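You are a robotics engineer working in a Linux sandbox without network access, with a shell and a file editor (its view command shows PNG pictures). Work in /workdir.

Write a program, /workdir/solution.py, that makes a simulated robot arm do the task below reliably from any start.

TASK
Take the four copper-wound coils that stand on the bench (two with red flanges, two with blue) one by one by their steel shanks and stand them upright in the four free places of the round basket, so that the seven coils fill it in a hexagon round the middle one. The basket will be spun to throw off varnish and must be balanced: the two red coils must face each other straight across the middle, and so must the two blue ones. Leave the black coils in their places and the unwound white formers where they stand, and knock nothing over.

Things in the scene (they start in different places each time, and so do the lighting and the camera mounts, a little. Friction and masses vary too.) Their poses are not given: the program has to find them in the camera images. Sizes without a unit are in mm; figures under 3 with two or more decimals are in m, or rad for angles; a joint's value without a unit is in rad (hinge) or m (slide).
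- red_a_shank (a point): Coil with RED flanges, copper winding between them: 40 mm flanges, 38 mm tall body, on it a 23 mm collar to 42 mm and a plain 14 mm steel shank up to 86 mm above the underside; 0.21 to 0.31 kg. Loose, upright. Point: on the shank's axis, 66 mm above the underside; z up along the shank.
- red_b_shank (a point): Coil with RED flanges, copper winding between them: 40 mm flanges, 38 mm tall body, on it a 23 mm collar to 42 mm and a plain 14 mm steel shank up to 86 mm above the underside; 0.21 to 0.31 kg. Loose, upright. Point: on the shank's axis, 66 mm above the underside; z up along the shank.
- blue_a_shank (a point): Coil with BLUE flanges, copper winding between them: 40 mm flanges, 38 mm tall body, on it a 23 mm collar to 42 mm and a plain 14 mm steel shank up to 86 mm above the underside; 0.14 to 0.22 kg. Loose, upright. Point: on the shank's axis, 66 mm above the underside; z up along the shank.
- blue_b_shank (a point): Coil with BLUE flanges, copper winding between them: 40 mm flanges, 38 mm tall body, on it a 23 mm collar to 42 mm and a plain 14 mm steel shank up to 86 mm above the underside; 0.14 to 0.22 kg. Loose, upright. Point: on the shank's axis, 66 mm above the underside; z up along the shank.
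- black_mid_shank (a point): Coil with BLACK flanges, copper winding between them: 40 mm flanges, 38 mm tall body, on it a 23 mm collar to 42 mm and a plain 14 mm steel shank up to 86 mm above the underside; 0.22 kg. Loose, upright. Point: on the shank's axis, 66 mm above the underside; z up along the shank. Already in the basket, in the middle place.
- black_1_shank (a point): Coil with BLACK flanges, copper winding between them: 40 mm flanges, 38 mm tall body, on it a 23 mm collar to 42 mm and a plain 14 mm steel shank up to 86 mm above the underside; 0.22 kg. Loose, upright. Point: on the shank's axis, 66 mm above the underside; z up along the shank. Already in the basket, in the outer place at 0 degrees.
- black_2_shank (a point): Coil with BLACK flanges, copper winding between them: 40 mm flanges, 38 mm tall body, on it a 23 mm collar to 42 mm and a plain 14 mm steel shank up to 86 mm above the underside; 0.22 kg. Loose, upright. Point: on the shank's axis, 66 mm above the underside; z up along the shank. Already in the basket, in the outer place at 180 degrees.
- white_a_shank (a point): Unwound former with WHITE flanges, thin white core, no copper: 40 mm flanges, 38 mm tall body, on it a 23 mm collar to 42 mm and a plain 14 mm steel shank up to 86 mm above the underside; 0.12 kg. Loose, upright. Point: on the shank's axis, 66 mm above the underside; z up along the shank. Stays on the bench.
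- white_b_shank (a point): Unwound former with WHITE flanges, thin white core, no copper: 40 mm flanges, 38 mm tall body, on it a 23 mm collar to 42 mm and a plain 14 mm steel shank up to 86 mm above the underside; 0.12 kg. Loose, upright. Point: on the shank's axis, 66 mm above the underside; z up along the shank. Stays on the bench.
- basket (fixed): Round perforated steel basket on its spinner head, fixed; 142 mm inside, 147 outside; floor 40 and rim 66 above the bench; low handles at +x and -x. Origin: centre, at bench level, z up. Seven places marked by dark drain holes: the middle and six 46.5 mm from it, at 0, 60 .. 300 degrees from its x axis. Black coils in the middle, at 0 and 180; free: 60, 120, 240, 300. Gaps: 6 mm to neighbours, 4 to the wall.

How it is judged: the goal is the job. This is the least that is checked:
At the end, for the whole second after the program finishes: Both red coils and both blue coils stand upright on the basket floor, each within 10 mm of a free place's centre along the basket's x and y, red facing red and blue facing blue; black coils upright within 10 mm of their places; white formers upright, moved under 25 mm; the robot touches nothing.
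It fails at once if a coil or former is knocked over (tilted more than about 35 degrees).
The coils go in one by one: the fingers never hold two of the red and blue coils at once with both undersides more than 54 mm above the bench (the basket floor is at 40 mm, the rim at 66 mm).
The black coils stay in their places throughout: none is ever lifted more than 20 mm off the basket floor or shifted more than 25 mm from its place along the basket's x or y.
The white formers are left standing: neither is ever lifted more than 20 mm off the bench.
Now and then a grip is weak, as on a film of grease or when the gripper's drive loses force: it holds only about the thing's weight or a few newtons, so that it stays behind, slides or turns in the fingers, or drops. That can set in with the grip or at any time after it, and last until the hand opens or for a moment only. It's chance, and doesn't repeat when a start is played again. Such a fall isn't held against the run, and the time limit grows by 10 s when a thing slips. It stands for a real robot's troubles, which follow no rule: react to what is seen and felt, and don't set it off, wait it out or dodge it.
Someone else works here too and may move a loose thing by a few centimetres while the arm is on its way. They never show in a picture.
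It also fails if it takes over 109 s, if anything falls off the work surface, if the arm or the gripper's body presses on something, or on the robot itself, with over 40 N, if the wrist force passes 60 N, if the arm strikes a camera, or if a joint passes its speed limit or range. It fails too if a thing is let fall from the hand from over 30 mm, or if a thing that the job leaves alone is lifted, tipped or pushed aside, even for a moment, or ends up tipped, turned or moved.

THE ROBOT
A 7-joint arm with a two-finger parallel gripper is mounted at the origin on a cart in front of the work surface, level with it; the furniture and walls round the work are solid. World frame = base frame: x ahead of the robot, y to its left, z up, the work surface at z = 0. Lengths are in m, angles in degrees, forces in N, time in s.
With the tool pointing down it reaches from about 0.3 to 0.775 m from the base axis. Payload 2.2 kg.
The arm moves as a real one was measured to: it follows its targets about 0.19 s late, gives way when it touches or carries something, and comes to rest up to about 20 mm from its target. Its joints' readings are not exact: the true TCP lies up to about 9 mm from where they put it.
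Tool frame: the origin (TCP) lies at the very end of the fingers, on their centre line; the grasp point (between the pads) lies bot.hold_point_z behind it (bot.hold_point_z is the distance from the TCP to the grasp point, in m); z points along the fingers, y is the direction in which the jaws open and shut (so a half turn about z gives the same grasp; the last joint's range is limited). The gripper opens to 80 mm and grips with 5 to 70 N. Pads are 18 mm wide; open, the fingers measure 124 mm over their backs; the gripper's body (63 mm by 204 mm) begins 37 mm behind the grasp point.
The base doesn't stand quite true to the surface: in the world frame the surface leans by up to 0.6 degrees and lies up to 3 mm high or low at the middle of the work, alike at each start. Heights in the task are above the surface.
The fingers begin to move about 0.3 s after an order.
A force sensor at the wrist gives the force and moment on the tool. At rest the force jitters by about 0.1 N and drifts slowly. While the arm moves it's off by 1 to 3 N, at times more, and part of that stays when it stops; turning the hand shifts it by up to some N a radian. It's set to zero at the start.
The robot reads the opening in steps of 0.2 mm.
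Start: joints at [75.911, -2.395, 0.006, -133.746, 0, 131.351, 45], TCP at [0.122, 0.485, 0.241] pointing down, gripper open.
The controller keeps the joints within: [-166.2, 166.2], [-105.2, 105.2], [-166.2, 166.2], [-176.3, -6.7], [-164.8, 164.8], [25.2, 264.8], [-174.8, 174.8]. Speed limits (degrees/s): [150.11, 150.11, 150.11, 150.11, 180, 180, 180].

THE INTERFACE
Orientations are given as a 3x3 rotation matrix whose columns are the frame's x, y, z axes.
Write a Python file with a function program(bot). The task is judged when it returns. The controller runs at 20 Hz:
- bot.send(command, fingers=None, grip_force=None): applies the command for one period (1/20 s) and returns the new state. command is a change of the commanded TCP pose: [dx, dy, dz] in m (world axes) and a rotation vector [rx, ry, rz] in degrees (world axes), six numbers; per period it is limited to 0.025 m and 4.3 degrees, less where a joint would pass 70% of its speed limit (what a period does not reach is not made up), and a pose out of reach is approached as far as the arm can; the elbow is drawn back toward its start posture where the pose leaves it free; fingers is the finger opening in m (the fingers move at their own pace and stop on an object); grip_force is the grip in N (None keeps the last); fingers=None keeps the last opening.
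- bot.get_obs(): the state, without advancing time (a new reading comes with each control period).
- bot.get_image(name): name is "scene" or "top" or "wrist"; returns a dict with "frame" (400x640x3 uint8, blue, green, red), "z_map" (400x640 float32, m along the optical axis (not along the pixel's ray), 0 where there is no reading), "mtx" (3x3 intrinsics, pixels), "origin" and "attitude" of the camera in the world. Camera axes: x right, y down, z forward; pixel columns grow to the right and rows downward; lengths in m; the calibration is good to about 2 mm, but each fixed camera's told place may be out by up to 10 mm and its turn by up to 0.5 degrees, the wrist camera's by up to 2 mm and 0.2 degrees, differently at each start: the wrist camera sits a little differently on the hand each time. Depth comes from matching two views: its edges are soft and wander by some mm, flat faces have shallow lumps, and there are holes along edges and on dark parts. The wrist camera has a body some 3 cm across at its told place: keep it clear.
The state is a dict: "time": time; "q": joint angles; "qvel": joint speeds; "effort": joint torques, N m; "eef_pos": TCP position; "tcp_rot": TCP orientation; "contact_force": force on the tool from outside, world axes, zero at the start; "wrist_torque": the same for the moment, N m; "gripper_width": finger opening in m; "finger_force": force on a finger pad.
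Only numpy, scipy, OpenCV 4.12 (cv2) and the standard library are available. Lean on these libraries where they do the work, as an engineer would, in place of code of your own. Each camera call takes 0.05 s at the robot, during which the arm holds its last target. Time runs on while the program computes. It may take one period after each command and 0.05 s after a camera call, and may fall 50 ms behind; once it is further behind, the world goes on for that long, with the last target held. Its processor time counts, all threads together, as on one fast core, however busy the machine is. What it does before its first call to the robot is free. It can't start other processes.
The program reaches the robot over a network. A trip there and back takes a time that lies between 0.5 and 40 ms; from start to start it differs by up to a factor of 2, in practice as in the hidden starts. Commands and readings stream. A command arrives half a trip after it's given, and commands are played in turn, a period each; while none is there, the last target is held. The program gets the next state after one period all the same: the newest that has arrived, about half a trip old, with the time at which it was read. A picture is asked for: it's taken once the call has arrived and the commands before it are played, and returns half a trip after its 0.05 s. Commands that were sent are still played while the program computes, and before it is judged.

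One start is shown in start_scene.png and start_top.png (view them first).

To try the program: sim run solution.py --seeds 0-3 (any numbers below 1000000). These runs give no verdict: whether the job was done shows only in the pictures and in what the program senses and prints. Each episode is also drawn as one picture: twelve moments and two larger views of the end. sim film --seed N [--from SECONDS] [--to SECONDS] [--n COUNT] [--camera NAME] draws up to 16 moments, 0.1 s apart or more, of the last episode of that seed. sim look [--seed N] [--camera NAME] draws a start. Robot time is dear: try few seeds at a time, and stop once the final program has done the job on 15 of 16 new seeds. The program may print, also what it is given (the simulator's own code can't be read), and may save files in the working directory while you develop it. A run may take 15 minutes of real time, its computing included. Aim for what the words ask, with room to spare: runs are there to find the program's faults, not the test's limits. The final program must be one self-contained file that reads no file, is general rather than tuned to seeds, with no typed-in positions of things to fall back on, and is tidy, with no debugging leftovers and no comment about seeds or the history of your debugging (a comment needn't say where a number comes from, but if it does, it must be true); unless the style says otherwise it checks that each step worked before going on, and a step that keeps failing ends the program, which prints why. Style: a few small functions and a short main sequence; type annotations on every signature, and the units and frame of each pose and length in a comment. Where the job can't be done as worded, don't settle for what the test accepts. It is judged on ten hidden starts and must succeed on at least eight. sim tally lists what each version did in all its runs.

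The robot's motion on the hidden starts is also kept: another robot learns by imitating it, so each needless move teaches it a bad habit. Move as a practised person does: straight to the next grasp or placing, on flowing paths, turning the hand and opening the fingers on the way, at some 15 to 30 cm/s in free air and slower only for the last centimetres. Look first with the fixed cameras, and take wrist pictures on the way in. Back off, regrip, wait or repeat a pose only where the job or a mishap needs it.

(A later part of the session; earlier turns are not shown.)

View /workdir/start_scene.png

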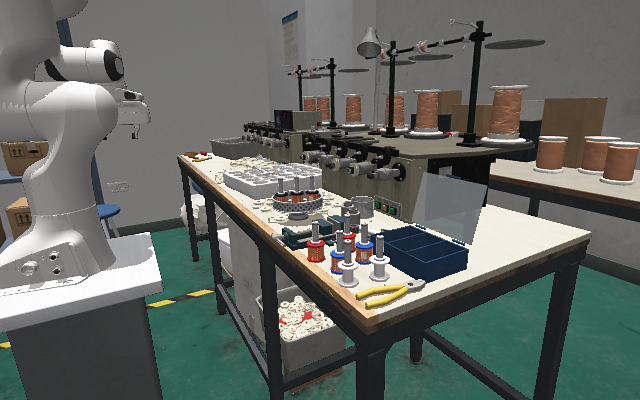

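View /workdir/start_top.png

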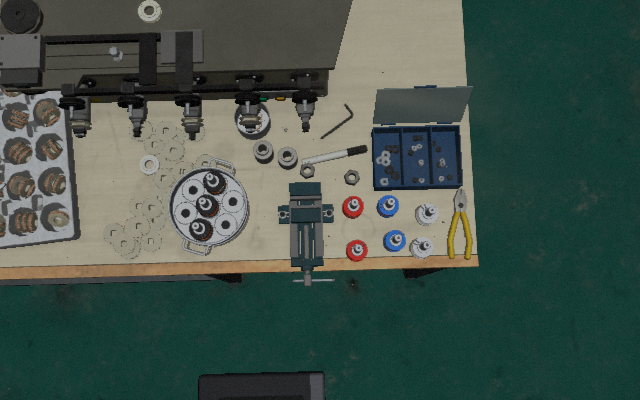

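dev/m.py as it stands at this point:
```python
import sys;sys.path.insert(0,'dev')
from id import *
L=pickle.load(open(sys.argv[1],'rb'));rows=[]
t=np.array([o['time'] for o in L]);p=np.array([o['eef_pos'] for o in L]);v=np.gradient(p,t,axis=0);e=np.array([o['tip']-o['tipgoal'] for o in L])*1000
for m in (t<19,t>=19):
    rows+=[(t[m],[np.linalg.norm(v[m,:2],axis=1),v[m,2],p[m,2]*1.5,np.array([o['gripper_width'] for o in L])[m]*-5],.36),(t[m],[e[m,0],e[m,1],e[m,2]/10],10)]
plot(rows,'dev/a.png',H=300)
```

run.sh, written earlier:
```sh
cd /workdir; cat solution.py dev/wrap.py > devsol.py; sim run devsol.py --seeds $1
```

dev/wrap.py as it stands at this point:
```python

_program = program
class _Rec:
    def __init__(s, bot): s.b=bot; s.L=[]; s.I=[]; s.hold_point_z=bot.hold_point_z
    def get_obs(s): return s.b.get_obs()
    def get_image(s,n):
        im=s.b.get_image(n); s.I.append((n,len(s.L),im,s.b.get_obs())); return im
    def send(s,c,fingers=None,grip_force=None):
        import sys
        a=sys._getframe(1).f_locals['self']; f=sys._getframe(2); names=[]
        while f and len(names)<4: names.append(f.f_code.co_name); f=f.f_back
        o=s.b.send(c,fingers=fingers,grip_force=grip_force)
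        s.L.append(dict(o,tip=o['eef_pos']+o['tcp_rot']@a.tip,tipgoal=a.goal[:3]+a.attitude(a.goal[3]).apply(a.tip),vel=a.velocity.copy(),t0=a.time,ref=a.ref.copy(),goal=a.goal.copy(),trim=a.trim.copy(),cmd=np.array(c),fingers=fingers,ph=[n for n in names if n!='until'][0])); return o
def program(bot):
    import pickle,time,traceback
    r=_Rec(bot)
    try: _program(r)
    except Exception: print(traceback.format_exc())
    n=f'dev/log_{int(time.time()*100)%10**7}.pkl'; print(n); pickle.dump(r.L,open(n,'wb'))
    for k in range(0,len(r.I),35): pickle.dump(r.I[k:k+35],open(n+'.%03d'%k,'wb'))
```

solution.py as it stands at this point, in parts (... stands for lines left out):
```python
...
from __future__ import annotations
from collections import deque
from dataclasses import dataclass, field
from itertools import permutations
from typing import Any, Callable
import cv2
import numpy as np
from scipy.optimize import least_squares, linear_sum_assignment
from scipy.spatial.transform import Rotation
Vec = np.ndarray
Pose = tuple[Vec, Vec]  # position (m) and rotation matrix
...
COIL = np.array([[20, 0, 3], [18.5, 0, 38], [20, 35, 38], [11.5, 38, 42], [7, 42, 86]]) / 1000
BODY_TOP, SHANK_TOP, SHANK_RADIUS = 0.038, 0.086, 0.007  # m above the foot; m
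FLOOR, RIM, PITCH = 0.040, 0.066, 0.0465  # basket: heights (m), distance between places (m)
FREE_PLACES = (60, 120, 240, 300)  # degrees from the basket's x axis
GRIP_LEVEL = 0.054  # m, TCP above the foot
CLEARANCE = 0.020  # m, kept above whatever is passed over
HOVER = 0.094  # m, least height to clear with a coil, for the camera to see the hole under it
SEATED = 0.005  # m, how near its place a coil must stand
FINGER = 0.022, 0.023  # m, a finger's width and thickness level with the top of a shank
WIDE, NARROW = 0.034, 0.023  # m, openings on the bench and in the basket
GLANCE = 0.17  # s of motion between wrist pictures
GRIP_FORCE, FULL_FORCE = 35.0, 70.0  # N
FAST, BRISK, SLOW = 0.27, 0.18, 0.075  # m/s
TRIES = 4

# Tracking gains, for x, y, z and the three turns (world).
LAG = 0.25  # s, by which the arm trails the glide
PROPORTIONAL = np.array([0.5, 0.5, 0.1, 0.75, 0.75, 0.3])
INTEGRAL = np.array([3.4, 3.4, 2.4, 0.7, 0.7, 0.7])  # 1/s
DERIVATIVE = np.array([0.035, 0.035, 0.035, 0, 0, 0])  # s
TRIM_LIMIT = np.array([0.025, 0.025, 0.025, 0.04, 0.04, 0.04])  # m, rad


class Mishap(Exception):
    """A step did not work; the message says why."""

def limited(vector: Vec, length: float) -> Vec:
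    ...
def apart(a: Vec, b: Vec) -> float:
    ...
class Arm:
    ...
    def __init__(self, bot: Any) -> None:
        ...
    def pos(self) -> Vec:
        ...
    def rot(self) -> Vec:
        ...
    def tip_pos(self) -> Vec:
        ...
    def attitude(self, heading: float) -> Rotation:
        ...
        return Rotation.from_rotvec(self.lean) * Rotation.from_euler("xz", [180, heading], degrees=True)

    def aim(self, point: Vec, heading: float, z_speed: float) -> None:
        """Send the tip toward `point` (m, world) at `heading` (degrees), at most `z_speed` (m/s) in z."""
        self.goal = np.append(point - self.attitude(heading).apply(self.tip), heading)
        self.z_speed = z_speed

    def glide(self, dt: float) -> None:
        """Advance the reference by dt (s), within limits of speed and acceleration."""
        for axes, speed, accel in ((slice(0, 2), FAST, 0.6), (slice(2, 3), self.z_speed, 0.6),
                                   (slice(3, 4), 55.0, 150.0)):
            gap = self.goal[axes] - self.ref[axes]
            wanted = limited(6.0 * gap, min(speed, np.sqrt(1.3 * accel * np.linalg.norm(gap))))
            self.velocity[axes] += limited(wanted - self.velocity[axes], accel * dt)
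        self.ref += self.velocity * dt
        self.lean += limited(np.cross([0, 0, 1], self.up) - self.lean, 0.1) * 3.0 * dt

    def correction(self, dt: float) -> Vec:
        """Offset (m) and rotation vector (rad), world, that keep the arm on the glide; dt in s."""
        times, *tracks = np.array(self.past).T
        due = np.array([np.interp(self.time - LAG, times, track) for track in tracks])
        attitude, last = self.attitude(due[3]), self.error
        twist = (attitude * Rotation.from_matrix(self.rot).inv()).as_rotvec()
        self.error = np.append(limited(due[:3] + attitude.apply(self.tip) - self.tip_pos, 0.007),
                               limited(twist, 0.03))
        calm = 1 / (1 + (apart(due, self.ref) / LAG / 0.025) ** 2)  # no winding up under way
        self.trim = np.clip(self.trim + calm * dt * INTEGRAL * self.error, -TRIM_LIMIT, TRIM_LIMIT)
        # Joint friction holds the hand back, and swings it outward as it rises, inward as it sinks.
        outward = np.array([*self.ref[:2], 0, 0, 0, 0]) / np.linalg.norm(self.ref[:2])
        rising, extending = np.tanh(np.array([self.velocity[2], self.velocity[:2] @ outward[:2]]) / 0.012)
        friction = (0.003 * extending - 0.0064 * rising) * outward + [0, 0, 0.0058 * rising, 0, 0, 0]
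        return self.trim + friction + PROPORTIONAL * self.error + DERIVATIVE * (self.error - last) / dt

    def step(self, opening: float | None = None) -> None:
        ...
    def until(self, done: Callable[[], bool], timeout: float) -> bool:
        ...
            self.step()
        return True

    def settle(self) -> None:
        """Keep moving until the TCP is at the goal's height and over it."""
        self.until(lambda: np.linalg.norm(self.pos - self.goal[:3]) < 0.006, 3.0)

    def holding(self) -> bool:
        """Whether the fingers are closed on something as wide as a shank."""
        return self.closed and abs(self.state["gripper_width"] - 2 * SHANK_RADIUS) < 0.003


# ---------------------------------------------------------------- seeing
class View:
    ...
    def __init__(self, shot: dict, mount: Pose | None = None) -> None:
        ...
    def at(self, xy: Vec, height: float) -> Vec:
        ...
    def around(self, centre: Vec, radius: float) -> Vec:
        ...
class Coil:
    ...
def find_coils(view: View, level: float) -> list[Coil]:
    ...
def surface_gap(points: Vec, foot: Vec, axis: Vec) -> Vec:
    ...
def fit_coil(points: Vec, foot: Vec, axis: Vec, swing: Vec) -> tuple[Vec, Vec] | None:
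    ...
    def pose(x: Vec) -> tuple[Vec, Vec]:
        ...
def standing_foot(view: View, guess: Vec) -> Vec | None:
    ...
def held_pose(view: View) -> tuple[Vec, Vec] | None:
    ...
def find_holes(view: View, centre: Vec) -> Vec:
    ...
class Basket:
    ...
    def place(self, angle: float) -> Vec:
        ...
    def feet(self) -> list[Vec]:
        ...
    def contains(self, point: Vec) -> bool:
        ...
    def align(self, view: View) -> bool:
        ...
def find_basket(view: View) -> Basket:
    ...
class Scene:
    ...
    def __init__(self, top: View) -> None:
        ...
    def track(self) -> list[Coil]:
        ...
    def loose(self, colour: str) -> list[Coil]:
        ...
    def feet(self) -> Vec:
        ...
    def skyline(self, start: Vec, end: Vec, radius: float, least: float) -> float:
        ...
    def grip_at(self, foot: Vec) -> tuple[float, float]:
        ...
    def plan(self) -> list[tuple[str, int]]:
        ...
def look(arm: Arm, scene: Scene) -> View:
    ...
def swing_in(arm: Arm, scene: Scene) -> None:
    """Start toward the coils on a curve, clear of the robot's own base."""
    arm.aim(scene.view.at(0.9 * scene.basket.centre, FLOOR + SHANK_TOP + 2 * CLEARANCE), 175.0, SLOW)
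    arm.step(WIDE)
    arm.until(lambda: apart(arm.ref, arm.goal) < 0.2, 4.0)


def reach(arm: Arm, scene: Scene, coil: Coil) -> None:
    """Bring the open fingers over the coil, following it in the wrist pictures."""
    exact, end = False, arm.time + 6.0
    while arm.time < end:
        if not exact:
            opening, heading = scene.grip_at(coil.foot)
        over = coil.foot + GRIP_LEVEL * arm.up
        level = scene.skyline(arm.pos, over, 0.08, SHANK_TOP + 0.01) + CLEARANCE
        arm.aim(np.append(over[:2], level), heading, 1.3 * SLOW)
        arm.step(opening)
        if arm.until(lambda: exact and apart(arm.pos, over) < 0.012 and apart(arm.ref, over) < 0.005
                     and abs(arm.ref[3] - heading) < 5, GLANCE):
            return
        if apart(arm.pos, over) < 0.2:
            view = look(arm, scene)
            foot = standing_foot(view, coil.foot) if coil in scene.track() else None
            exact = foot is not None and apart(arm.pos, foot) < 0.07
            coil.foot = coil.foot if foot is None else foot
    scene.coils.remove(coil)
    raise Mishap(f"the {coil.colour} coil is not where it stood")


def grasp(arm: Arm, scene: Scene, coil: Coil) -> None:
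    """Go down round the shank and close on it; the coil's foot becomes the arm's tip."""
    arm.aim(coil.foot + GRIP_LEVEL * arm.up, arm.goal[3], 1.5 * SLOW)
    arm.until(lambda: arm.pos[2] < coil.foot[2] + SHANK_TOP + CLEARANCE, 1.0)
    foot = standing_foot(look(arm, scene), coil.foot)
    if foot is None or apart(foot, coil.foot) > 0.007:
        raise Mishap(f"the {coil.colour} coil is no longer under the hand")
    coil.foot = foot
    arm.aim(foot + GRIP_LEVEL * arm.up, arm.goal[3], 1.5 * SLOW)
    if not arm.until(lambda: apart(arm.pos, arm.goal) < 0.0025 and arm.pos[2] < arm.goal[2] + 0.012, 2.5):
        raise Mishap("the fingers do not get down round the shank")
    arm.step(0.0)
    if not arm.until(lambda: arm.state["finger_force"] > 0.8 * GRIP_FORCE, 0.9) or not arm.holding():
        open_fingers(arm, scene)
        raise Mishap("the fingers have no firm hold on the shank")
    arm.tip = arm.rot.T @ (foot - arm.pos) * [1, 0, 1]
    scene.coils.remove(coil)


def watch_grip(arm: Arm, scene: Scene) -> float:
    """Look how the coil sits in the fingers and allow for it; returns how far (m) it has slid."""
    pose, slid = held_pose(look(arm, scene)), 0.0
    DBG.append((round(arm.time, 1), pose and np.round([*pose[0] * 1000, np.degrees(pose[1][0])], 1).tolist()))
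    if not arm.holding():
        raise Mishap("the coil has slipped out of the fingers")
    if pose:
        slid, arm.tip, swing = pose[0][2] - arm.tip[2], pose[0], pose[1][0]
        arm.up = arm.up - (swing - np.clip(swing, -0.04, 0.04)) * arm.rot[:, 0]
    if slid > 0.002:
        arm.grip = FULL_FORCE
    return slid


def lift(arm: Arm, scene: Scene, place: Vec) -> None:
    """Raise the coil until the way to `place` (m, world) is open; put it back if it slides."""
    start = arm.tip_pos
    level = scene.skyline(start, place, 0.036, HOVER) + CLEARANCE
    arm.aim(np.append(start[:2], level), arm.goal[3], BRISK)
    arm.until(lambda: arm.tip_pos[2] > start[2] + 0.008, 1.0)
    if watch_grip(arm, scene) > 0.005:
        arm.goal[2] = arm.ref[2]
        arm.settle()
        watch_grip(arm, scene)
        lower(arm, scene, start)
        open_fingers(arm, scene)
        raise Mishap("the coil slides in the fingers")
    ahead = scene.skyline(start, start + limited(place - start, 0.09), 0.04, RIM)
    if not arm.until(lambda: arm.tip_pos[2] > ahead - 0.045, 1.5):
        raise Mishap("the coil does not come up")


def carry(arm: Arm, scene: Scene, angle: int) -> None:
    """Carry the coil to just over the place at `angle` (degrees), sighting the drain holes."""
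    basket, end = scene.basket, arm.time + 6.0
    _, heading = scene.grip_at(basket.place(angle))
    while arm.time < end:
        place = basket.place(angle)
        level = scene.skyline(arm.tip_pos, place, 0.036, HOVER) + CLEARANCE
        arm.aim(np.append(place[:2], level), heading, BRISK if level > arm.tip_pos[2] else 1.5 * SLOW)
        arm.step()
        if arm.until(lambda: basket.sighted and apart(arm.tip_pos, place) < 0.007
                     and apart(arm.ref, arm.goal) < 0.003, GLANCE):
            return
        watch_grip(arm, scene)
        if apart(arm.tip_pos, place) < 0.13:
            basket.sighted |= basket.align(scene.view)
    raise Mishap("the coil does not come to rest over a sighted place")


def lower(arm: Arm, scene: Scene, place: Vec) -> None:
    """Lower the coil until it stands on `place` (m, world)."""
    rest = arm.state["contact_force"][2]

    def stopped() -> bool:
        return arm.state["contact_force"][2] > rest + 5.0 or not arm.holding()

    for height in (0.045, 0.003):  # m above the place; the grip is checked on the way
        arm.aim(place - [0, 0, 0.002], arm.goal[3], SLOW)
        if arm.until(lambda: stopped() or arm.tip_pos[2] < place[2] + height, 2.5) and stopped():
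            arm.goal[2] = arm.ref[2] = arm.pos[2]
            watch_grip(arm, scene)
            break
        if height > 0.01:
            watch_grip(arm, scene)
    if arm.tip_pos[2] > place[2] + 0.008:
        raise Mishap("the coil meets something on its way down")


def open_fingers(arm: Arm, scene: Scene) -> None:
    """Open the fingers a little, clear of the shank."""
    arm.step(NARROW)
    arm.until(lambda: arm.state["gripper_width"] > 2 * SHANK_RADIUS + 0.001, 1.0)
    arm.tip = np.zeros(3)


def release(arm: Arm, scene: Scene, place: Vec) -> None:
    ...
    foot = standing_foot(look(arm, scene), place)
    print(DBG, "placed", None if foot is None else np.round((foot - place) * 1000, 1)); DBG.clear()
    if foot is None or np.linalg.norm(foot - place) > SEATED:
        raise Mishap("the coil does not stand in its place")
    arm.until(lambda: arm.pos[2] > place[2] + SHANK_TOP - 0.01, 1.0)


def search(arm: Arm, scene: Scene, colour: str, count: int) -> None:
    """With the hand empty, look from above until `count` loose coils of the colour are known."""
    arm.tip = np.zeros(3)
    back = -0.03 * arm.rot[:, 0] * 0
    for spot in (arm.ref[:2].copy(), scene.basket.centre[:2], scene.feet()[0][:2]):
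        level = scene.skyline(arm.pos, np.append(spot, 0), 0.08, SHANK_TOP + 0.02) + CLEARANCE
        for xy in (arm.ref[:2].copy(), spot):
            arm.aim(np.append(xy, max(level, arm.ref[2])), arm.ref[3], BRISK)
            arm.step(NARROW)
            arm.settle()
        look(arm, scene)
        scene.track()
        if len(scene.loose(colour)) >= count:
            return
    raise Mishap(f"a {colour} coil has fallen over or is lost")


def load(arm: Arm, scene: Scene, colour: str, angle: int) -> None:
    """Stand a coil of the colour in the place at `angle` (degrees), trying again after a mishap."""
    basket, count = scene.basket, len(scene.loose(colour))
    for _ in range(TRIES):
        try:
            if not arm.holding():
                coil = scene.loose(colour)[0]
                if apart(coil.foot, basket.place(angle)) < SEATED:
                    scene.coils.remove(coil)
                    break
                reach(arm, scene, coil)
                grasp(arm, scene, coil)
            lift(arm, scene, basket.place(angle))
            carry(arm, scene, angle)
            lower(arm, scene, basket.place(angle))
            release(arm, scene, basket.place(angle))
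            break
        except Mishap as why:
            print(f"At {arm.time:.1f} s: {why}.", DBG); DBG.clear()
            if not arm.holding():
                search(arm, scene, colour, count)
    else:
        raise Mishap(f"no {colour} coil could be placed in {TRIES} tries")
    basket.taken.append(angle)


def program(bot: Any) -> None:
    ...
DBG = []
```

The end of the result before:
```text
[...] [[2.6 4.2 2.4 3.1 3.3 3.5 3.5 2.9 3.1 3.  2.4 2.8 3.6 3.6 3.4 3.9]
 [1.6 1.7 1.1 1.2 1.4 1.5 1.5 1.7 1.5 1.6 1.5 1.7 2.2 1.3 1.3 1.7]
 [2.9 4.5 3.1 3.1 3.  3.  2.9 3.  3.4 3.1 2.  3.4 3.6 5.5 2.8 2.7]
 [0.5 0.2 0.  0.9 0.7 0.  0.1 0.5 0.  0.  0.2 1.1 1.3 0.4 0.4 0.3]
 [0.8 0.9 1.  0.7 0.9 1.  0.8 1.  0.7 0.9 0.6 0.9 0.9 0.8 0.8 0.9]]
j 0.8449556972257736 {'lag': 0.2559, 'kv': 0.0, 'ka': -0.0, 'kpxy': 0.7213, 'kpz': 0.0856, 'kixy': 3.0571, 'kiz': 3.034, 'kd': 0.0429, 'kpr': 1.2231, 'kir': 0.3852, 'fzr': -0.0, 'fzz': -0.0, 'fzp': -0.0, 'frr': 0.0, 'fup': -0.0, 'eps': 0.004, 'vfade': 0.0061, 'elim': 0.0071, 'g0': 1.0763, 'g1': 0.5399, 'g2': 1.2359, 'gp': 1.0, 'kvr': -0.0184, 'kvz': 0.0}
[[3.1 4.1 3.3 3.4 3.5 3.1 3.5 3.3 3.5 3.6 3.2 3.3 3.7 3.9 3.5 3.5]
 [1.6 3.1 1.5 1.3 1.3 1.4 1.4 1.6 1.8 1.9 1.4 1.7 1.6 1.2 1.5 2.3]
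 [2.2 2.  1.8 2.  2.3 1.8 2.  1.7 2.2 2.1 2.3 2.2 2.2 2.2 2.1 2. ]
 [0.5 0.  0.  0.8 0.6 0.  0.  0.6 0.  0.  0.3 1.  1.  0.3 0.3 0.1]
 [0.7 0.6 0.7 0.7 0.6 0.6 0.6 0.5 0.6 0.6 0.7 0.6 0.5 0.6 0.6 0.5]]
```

```bash
cd /workdir; python3 - <<'E'
s=open('solution.py').read()
def rep(a,b):
    global s
    assert a in s,a
    s=s.replace(a,b)
def cut(a,b,new):
    global s
    s=s[:s.index(a)]+new+s[s.index(b):]
rep("FAST, BRISK, SLOW = 0.27, 0.18, 0.075  # m/s","FAST, RISE, SINK, TOUCH = 0.27, 0.18, 0.11, 0.04  # m/s")
s=s.replace("BRISK","RISE").replace("1.5 * SLOW","SINK")
rep("LAG = 0.25 ","LAG = 0.255 ")
rep("[0.5, 0.5, 0.1, 0.75, 0.75, 0.3]","[0.65, 0.65, 0.0, 0.85, 0.85, 0.3]")
rep("[3.4, 3.4, 2.4, 0.7, 0.7, 0.7]","[3.0, 3.0, 2.7, 0.75, 0.75, 0.75]")
rep("[0.035, 0.035, 0.035,","[0.03, 0.03, 0.03,")
rep("self.tip_pos, 0.007),","self.tip_pos, 0.011),")
rep("LAG / 0.025)","LAG / 0.008)")
rep("/ 0.012)","/ 0.006)")
rep("friction = (0.003 * extending - 0.0064 * rising) * outward + [0, 0, 0.0058 * rising, 0, 0, 0]",
"""friction = (0.0025 * extending - 0.0053 * rising - 0.012 * self.velocity[2]) * outward
        friction[2] = 0.0044 * rising""")
rep('''    def glide(''','''    def travel(self, point: Vec, level: float, heading: float) -> None:
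        """Send the tip over `point` (m, world) at world z `level` (m): rising at once, sinking on the way."""
        self.aim(np.append(point[:2], level), heading, RISE)
        drop = self.ref[2] - self.goal[2]
        if drop > 0:
            self.z_speed = np.clip(drop / (apart(self.ref, self.goal) / FAST + 0.3), 0.015, SINK)

    def glide(''')
rep("arm.aim(scene.view.at(0.9 * scene.basket.centre, FLOOR + SHANK_TOP + 2 * CLEARANCE), 175.0, SLOW)",
"arm.travel(0.9 * scene.basket.centre, scene.basket.centre[2] + SHANK_TOP + 2 * CLEARANCE, 175.0)")
cut("def reach(","def watch_grip(",'''def reach(arm: Arm, scene: Scene, coil: Coil) -> None:
    """Bring the open fingers over the coil, following it in the wrist pictures."""
    steady, end = False, arm.time + 6.0
    while arm.time < end:
        if not steady:
            opening, heading = scene.grip_at(coil.foot)
        expected = coil.foot
        level = scene.skyline(arm.pos, expected, 0.08, SHANK_TOP + 0.01) + CLEARANCE
        arm.travel(expected + GRIP_LEVEL * arm.up, level, heading)
        arm.step(opening)
        there = arm.until(lambda: steady and arm.arriving(), GLANCE)
        if apart(arm.pos, expected) < 0.22:
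            view = look(arm, scene)
            foot = standing_foot(view, coil.foot) if coil in scene.track() else None
            coil.foot = coil.foot if foot is None else foot
            steady = foot is not None and apart(foot, expected) < 0.006
            if there and steady:
                return
    scene.coils.remove(coil)
    raise Mishap(f"the {coil.colour} coil is not where it stood")


def grasp(arm: Arm, scene: Scene, coil: Coil) -> None:
    """Go down round the shank and close on it; the coil's foot becomes the arm's tip."""
    arm.aim(coil.foot + GRIP_LEVEL * arm.up, arm.goal[3], SINK)
    arm.step()
    arm.until(lambda: arm.pos[2] < coil.foot[2] + SHANK_TOP + CLEARANCE, 1.0)
    foot = standing_foot(look(arm, scene), coil.foot)
    if foot is None or apart(foot, coil.foot) > 0.007:
        raise Mishap(f"the {coil.colour} coil is no longer under the hand")
    coil.foot = foot
    arm.aim(foot + GRIP_LEVEL * arm.up, arm.goal[3], SINK)
    if not arm.until(lambda: apart(arm.pos, arm.goal) < 0.003 and arm.pos[2] < arm.goal[2] + 0.016, 2.5):
        raise Mishap("the fingers do not get down round the shank")
    arm.step(0.0)
    if not arm.until(lambda: arm.state["finger_force"] > 0.8 * GRIP_FORCE, 0.9) or not arm.holding():
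        open_fingers(arm)
        raise Mishap("the fingers have no firm hold on the shank")
    arm.tip = arm.rot.T @ (foot - arm.pos) * [1, 0, 1]
    scene.coils.remove(coil)


''')
rep('''    def holding(self)''','''    def arriving(self) -> bool:
        """Whether the way across is all but done, so that the way down can blend into it."""
        return (apart(self.ref, self.goal) < 0.011 and apart(self.pos, self.goal) < 0.045
                and abs(self.ref[3] - self.goal[3]) < 6.0)

    def holding(self)''')
cut("def carry(","def open_fingers(",'''def carry(arm: Arm, scene: Scene, angle: int) -> None:
    """Carry the coil over the place at `angle` (degrees) and start down, sighting the drain holes."""
    basket, end = scene.basket, arm.time + 6.0
    _, heading = scene.grip_at(basket.place(angle))
    while arm.time < end:
        place = basket.place(angle)
        arm.travel(place, scene.skyline(arm.tip_pos, place, 0.036, HOVER) + CLEARANCE, heading)
        arm.step()
        there = arm.until(lambda: basket.sighted and arm.arriving(), GLANCE)
        if there:
            arm.aim(place, heading, SINK)
            arm.until(lambda: arm.tip_pos[2] < place[2] + 0.07, 1.0)
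        watch_grip(arm, scene)
        if apart(arm.tip_pos, place) < 0.15:
            basket.sighted |= basket.align(scene.view)
        if there:
            return
    raise Mishap("the coil does not come to rest over a sighted place")


def lower(arm: Arm, scene: Scene, place: Vec) -> None:
    """Lower the coil, ever more slowly, until it stands on `place` (m, world)."""
    rest, end = arm.state["contact_force"][2], arm.time + 3.0
    arm.aim(place - [0, 0, 0.002], arm.goal[3], SINK)
    while arm.tip_pos[2] > place[2] + 0.003:
        if arm.state["contact_force"][2] > rest + 5.0 or not arm.holding() or arm.time > end:
            arm.goal[2] = arm.ref[2] = arm.pos[2]
            watch_grip(arm, scene)
            if arm.tip_pos[2] > place[2] + 0.008:
                raise Mishap("the coil meets something on its way down")
            return
        arm.z_speed = min(SINK, TOUCH + abs(arm.ref[2] - arm.goal[2]))
        arm.step()


''')
s=s.replace("open_fingers(arm, scene)","open_fingers(arm)").replace("def open_fingers(arm: Arm, scene: Scene)","def open_fingers(arm: Arm)")
cut("def search(","def load(",'''def search(arm: Arm, scene: Scene, colour: str, count: int, spots: list[Vec]) -> None:
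    """With the hand empty, look down until `count` loose coils of the colour are known.

    The first look is from where the hand is, further ones from over `spots` (m, world).
    """
    arm.tip = np.zeros(3)
    for spot in [arm.ref.copy(), *spots]:
        level = scene.skyline(arm.pos, spot[:3], 0.08, SHANK_TOP + 0.02) + CLEARANCE
        for point in (arm.ref.copy(), spot):
            arm.travel(point, max(level, arm.ref[2]), arm.ref[3])
            arm.step(NARROW)
            arm.settle()
        look(arm, scene)
        scene.track()
        if len(scene.loose(colour)) >= count:
            return
    raise Mishap(f"a {colour} coil has fallen over or is lost")


''')
rep("search(arm, scene, colour, count)\n","search(arm, scene, colour, count, [coil.foot + [0.02, 0, 0], basket.centre + [0.02, 0, 0]])\n")
open('solution.py','w').write(s)
w=open('dev/wrap.py').read()
w=w.replace("        o=s.b.send(","""        ph=[n for n in names if n!='until'][0]
        if ph!=s.ph: s.ph=ph; s.cnt[ph]=s.cnt.get(ph,0)+1; s.k=0
        s.k+=1
        if fingers is not None: s.ov=None
        for (p,n,k,w,dur) in FAULTS:
            if (p,n)==(ph,s.cnt[ph]) and s.k==k: s.ov=dur; fingers=w; print('inject',p,n,round(a.time,2))
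        if s.ov is not None:
            if s.ov==0: fingers=0.0; s.ov=None
            else: s.ov-=1
        o=s.b.send(""").replace("s.L=[];","s.L=[]; s.ph=s.ov=None; s.cnt={};")
open('dev/wrap.py','w').write(w)
open('dev/run.sh','w').write('cd /workdir; mv dev/log_* dev/old 2>/dev/null; (cat solution.py; echo "FAULTS=[$2]"; cat dev/wrap.py) > devsol.py; sim run devsol.py --seeds $1 | cut -c1-${W:-500}; python3 dev/l.py dev/log_*.pkl\n')
E
bash dev/run.sh 9-12; python3 dev/m.py $(ls dev/log_*.pkl | head -1)
```

View /workdir/dev/a.png

```text
seed 9: ran (33.36 s)
  peaks (forces smoothed over 0.04 s; joint_speed as a share of its limit): {'wrist_N': 4.0, 'joint_speed': 0.51}; upsets: ['red_a was moved 22 mm at 3.3 s']
  printed:
    [(5.4, [-0.6, 1.5, 52.7, 1.8]), (5.8, None), (6.1, None), (6.4, None), (6.7, [-0.7, 1.5, 52.6, 1.7]), (7.6, [-0.6, 1.5, 52.6, 1.6])] placed [-1.7  0.4 -0.9]
    [(13.0, [-0.8, 1.2, 54.4, 1.0]), (13.4, [-0.9, 1.2, 54.4, 1.0]), (13.8, [-1.0, 1.2, 54.4, 1.1]), (14.1, [-1.0, 1.2, 54.4, 1.1]), (14.4, [-0.9, 1.3, 54.4, 1.1]), (14.7, [-1.1, 1.4, 54.3, 1.4]), (15.0, [-1.0, 1.4, 54.4, 1.2]), (15.7, [-1.1, 1.3, 54.3, 1.4])] placed [-1.2  0.1 -0.4]
    [(21.1, [-1.0, 1.2, 53.8, 1.2]), (21.6, [-0.8, 1.2, 53.9, 0.9]), (21.9, [-0.8, 1.2, 53.9, 1.0]), (22.2, [-1.0, 1.2, 53.7, 1.4]), (22.5, [-0.9, 1.3, 53.8, 1.1]), (22.8, [-1.0, 1.4, 53.7, 1.2]), (23.3, [-0.9, 1.1, 53.7, 1.3])] placed [-1.8  0.3 -0.4]
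    [(28.3, [-2.2, 1.6, 52.6, 1.0]), (28.7, None), (29.0, [-2.3, 1.5, 52.6, 1.1]), (29.3, None), (29.9, [-2.4, 1.4, 52.7, 1.3])] placed [-1.1 -0.6 -0.5]
    All four coils stand in their places.
    dev/log_2694903.pkl
seed 10: ran (33.91 s, 0.12 s of it while the program computed)
  peaks (forces smoothed over 0.04 s; joint_speed as a share of its limit): {'wrist_N': 4.46, 'joint_speed': 0.51}
  printed:
    [(5.8, [-0.5, -0.4, 51.7, 1.2]), (6.2, [-0.7, -0.4, 51.5, 1.5]), (6.5, [-0.6, -0.5, 51.5, 1.4]), (6.8, [-0.7, -0.3, 51.5, 1.5]), (7.1, [-0.8, -0.4, 51.5, 1.8]), (7.5, [-0.7, -0.4, 51.6, 1.7]), (7.8, [-0.7, -0.3, 51.6, 1.4]), (8.5, [-0.8, -0.4, 51.6, 1.7])] placed [-0.9 -0.6  0.1]
    [(13.6, [-2.2, -0.6, 53.7, 1.0]), (14.0, [-2.3, -0.6, 53.6, 1.3]), (14.3, [-2.3, -0.6, 53.7, 1.5]), (14.6, [-2.3, -0.5, 53.6, 1.3]), (14.9, [-2.2, -0.6, 53.5, 1.3]), (15.8, [-2.2, -0.8, 53.7, 1.2])] placed [-1.7  0.  -1.1]
    [(21.1, [-0.9, -0.3, 53.5, 0.9]), (21.5, [-1.2, -0.2, 53.5, 1.4]), (21.8, [-1.1, -0.4, 53.4, 1.1]), (22.1, [-0.9, -0.3, 53.5, 0.7]), (22.5, [-1.1, -0.2, 53.4, 1.2]), (23.0, [-1.0, -0.4, 53.5, 0.8])] placed [-1.8 -0.8  1. ]
    [(28.3, [-0.0, -0.5, 55.6, 0.8]), (28.6, [-0.1, -0.6, 55.6, 1.0]), (28.9, [-0.2, -0.6, 55.6, 1.0]), (29.2, [-0.2, -0.5, 55.6, 1.1]), (29.6, [-0.2, -0.5, 55.6, 1.1]), (29.9, [-0.2, -0.5, 55.5, 1.0]), (30.4, [-0.1, -0.5, 55.6, 0.9])] placed [-0.3 -0.5 -0.1]
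    All four coils stand in their places.
    dev/log_2683883.pkl
seed 11: ran (33.31 s)
  peaks (forces smoothed over 0.04 s; joint_speed as a share of its limit): {'wrist_N': 3.97, 'joint_speed': 0.5}
  printed:
    [(5.3, [-0.8, 0.7, 51.7, 1.9]), (5.7, [-0.7, 0.8, 51.8, 1.6]), (6.0, [-0.7, 0.7, 51.8, 1.7]), (6.3, [-0.8, 0.8, 51.8, 1.8]), (6.6, [-0.7, 0.7, 51.8, 1.6]), (7.5, [-0.9, 0.7, 51.8, 2.0])] placed [-1.1  0.8 -0. ]
    [(12.8, [-0.8, 1.3, 53.5, 1.1]), (13.2, [-0.9, 1.1, 53.4, 1.2]), (13.5, [-0.7, 1.1, 53.4, 0.9]), (13.8, [-1.1, 1.3, 53.5, 1.6]), (14.1, [-0.8, 1.2, 53.5, 1.1]), (14.4, [-0.8, 1.3, 53.4, 1.3]), (15.3, [-0.9, 0.9, 53.5, 1.3])] placed [-1.3 -1.  -0.7]
    [(20.9, [-0.6, 1.0, 53.8, 0.9]), (21.3, [-0.7, 0.9, 53.8, 1.1]), (21.6, [-0.6, 1.1, 53.7, 1.1]), (21.9, [-0.5, 1.0, 53.8, 0.9]), (22.2, [-0.6, 1.1, 53.7, 0.9]), (22.6, [-0.6, 1.0, 53.7, 0.7]), (23.0, [-0.7, 1.0, 53.7, 1.0])] placed [-0.1 -0.7  0.1]
    [(27.8, [-1.2, 0.7, 53.5, 0.9]), (28.2, [-1.2, 0.6, 53.5, 0.9]), (28.5, [-1.3, 0.8, 53.4, 1.0]), (28.8, [-1.4, 0.8, 53.5, 1.3]), (29.1, [-1.2, 0.7, 53.6, 0.9]), (29.9, [-1.3, 0.7, 53.5, 1.1])] placed [-1.2  0.2 -0.5]
    All four coils stand in their places.
    dev/log_2690946.pkl
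seed 12: ran (37.56 s)
  peaks (forces smoothed over 0.04 s; joint_speed as a share of its limit): {'wrist_N': 9.44, 'joint_speed': 0.5}
  printed:
    [(5.9, [0.2, 0.5, 52.8, 1.4]), (6.3, [0.3, 0.7, 52.7, 1.4]), (6.7, [0.2, 0.7, 52.9, 1.7]), (7.0, [0.3, 1.0, 52.6, 1.3]), (7.3, [0.3, 0.8, 52.8, 1.3]), (7.6, [0.2, 0.8, 52.7, 1.3]), (7.9, [0.1, 0.7, 52.7, 1.6]), (8.7, [0.1, 0.7, 52.8, 1.6])] placed [-1.  -0.1 -0.2]
    [(14.0, [-1.5, 0.4, 53.6, 0.9]), (14.3, [-1.6, 0.5, 53.4, 1.2]), (14.6, [-1.4, 0.4, 53.4, 1.0]), (14.9, [-1.7, 0.4, 53.4, 1.5]), (15.2, [-1.7, 0.5, 53.5, 1.4]), (15.6, [-1.6, 0.5, 53.4, 1.3]), (16.3, [-1.4, 0.5, 53.6, 0.9])] placed [-1.5 -0.9 -1. ]
    [(21.7, [-0.5, 0.5, 54.1, 1.2]), (22.1, [-0.5, 0.6, 54.1, 1.0]), (22.4, [-0.6, 0.6, 54.1, 1.0]), (22.7, [-0.5, 0.5, 54.2, 0.7]), (23.0, [-0.7, 0.4, 54.2, 1.0]), (23.6, [-0.5, 0.3, 54.0, 0.8])] placed [-0.4 -0.4  0.1]
    At 31.7 s: the coil meets something on its way down. [(28.9, [-0.6, 0.6, 53.3, 1.0]), (29.4, [-0.8, 0.6, 53.1, 1.5]), (29.7, [-0.7, 0.4, 53.2, 1.3]), (30.0, [-0.7, 0.6, 53.1, 1.2]), (30.3, [-0.6, 0.6, 53.2, 1.0]), (30.6, [-0.8, 0.6, 53.1, 1.4]), (31.2, [-0.7, 0.5, 53.2, 1.1]), (31.7, [3.7, -0.0, 53.0, -2.6])]
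    At 33.1 s: the coil meets something on its way down. [(32.2, [0.7, 0.5, 53.2, -0.2]), (32.3, [0.6, 0.4, 53.2, 0.1]), (33.1, [3.9, 0.1, 53.0, -2.8])]
    [(33.6, [0.8, 0.4, 53.2, -0.2]), (33.8, [0.8, 0.4, 53.2, -0.1])] placed [-0.5  0.1  0.5]
    All four coils stand in their places.
    dev/log_2684749.pkl
seed 9 drawn, picture: /workdir/pics/film_22_9.png
seed 10 drawn, picture: /workdir/pics/film_22_10.png
seed 11 drawn, picture: /workdir/pics/film_22_11.png
seed 12 drawn, picture: /workdir/pics/film_22_12.png
4 run
dev/log_2683883.pkl swing_in 1.8 
  reach 2.2 grasp 1.3(e2.8 z-2.3) lift 0.6 carry 2.6 lower 0.8(e0.9 F1) open_fingers 0.4 release 0.6(e2.9) 
  reach 1.5 grasp 1.3(e3.0 z-0.2) lift 0.5 carry 2.1 lower 0.8(e1.4 F0) open_fingers 0.4 release 0.5(e1.4) 
  reach 1.7 grasp 1.3(e3.3 z-0.5) lift 0.6 carry 1.7 lower 0.8(e2.1 F10) open_fingers 0.4 release 0.6(e4.1) 
  reach 1.7 grasp 1.3(e2.3 z-0.7) lift 0.5 carry 2.0 lower 0.9(e2.1 F1) open_fingers 0.4 release 0.5(e3.1) settle 0.3 q7min -154
dev/log_2684749.pkl swing_in 1.6 
  reach 2.5 grasp 1.3(e2.5 z-1.4) lift 0.6 carry 2.6 lower 0.8(e0.8 F0) open_fingers 0.4 release 0.5(e2.8) 
  reach 1.8 grasp 1.3(e2.9 z-0.3) lift 0.5 carry 2.2 lower 0.8(e1.6 F0) open_fingers 0.4 release 0.5(e1.5) 
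  reach 1.9 grasp 1.3(e2.6 z-0.0) lift 0.5 carry 1.8 lower 0.9(e1.9 F1) open_fingers 0.4 release 0.5(e2.8) 
  reach 1.7 grasp 1.3(e2.9 z-0.6) lift 0.6 carry 2.1 lower 0.4(e2.9 F10) lift 0.5 carry 0.1 lower 0.8(e4.5 F9) lift 0.5 carry 0.1 lower 1.2(e1.5 F1) open_fingers 0.4 release 0.6(e2.1) settle 0.2 q7min -154
dev/log_2690946.pkl swing_in 1.6 
  reach 1.8 grasp 1.4(e3.3 z-2.1) lift 0.5 carry 2.1 lower 0.8(e3.5 F0) open_fingers 0.4 release 0.5(e3.1) 
  reach 1.8 grasp 1.3(e2.6 z-0.5) lift 0.5 carry 2.4 lower 0.8(e1.6 F0) open_fingers 0.4 release 0.6(e2.0) 
  reach 2.0 grasp 1.3(e2.7 z-0.2) lift 0.5 carry 2.0 lower 0.7(e2.2 F6) open_fingers 0.4 release 0.5(e3.5) 
  reach 1.2 grasp 1.4(e3.2 z-0.5) lift 0.5 carry 2.0 lower 0.8(e1.2 F0) open_fingers 0.4 release 0.5(e1.9) settle 0.2 q7min -159
dev/log_2694903.pkl swing_in 1.8 
  reach 1.8 grasp 1.3(e2.6 z-1.4) lift 0.5 carry 2.1 lower 0.8(e1.0 F0) open_fingers 0.4 release 0.5(e1.5) 
  reach 1.9 grasp 1.3(e2.7 z0.3) lift 0.6 carry 2.6 lower 0.8(e0.9 F0) open_fingers 0.4 release 0.5(e2.2) 
  reach 1.9 grasp 1.3(e2.5 z-0.3) lift 0.6 carry 2.0 lower 0.8(e2.8 F0) open_fingers 0.4 release 0.5(e4.3) 
  reach 1.5 grasp 1.3(e2.9 z-1.3) lift 0.5 carry 1.5 lower 0.9(e1.4 F-0) open_fingers 0.4 release 0.5(e0.7) settle 0.2 q7min -145
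```

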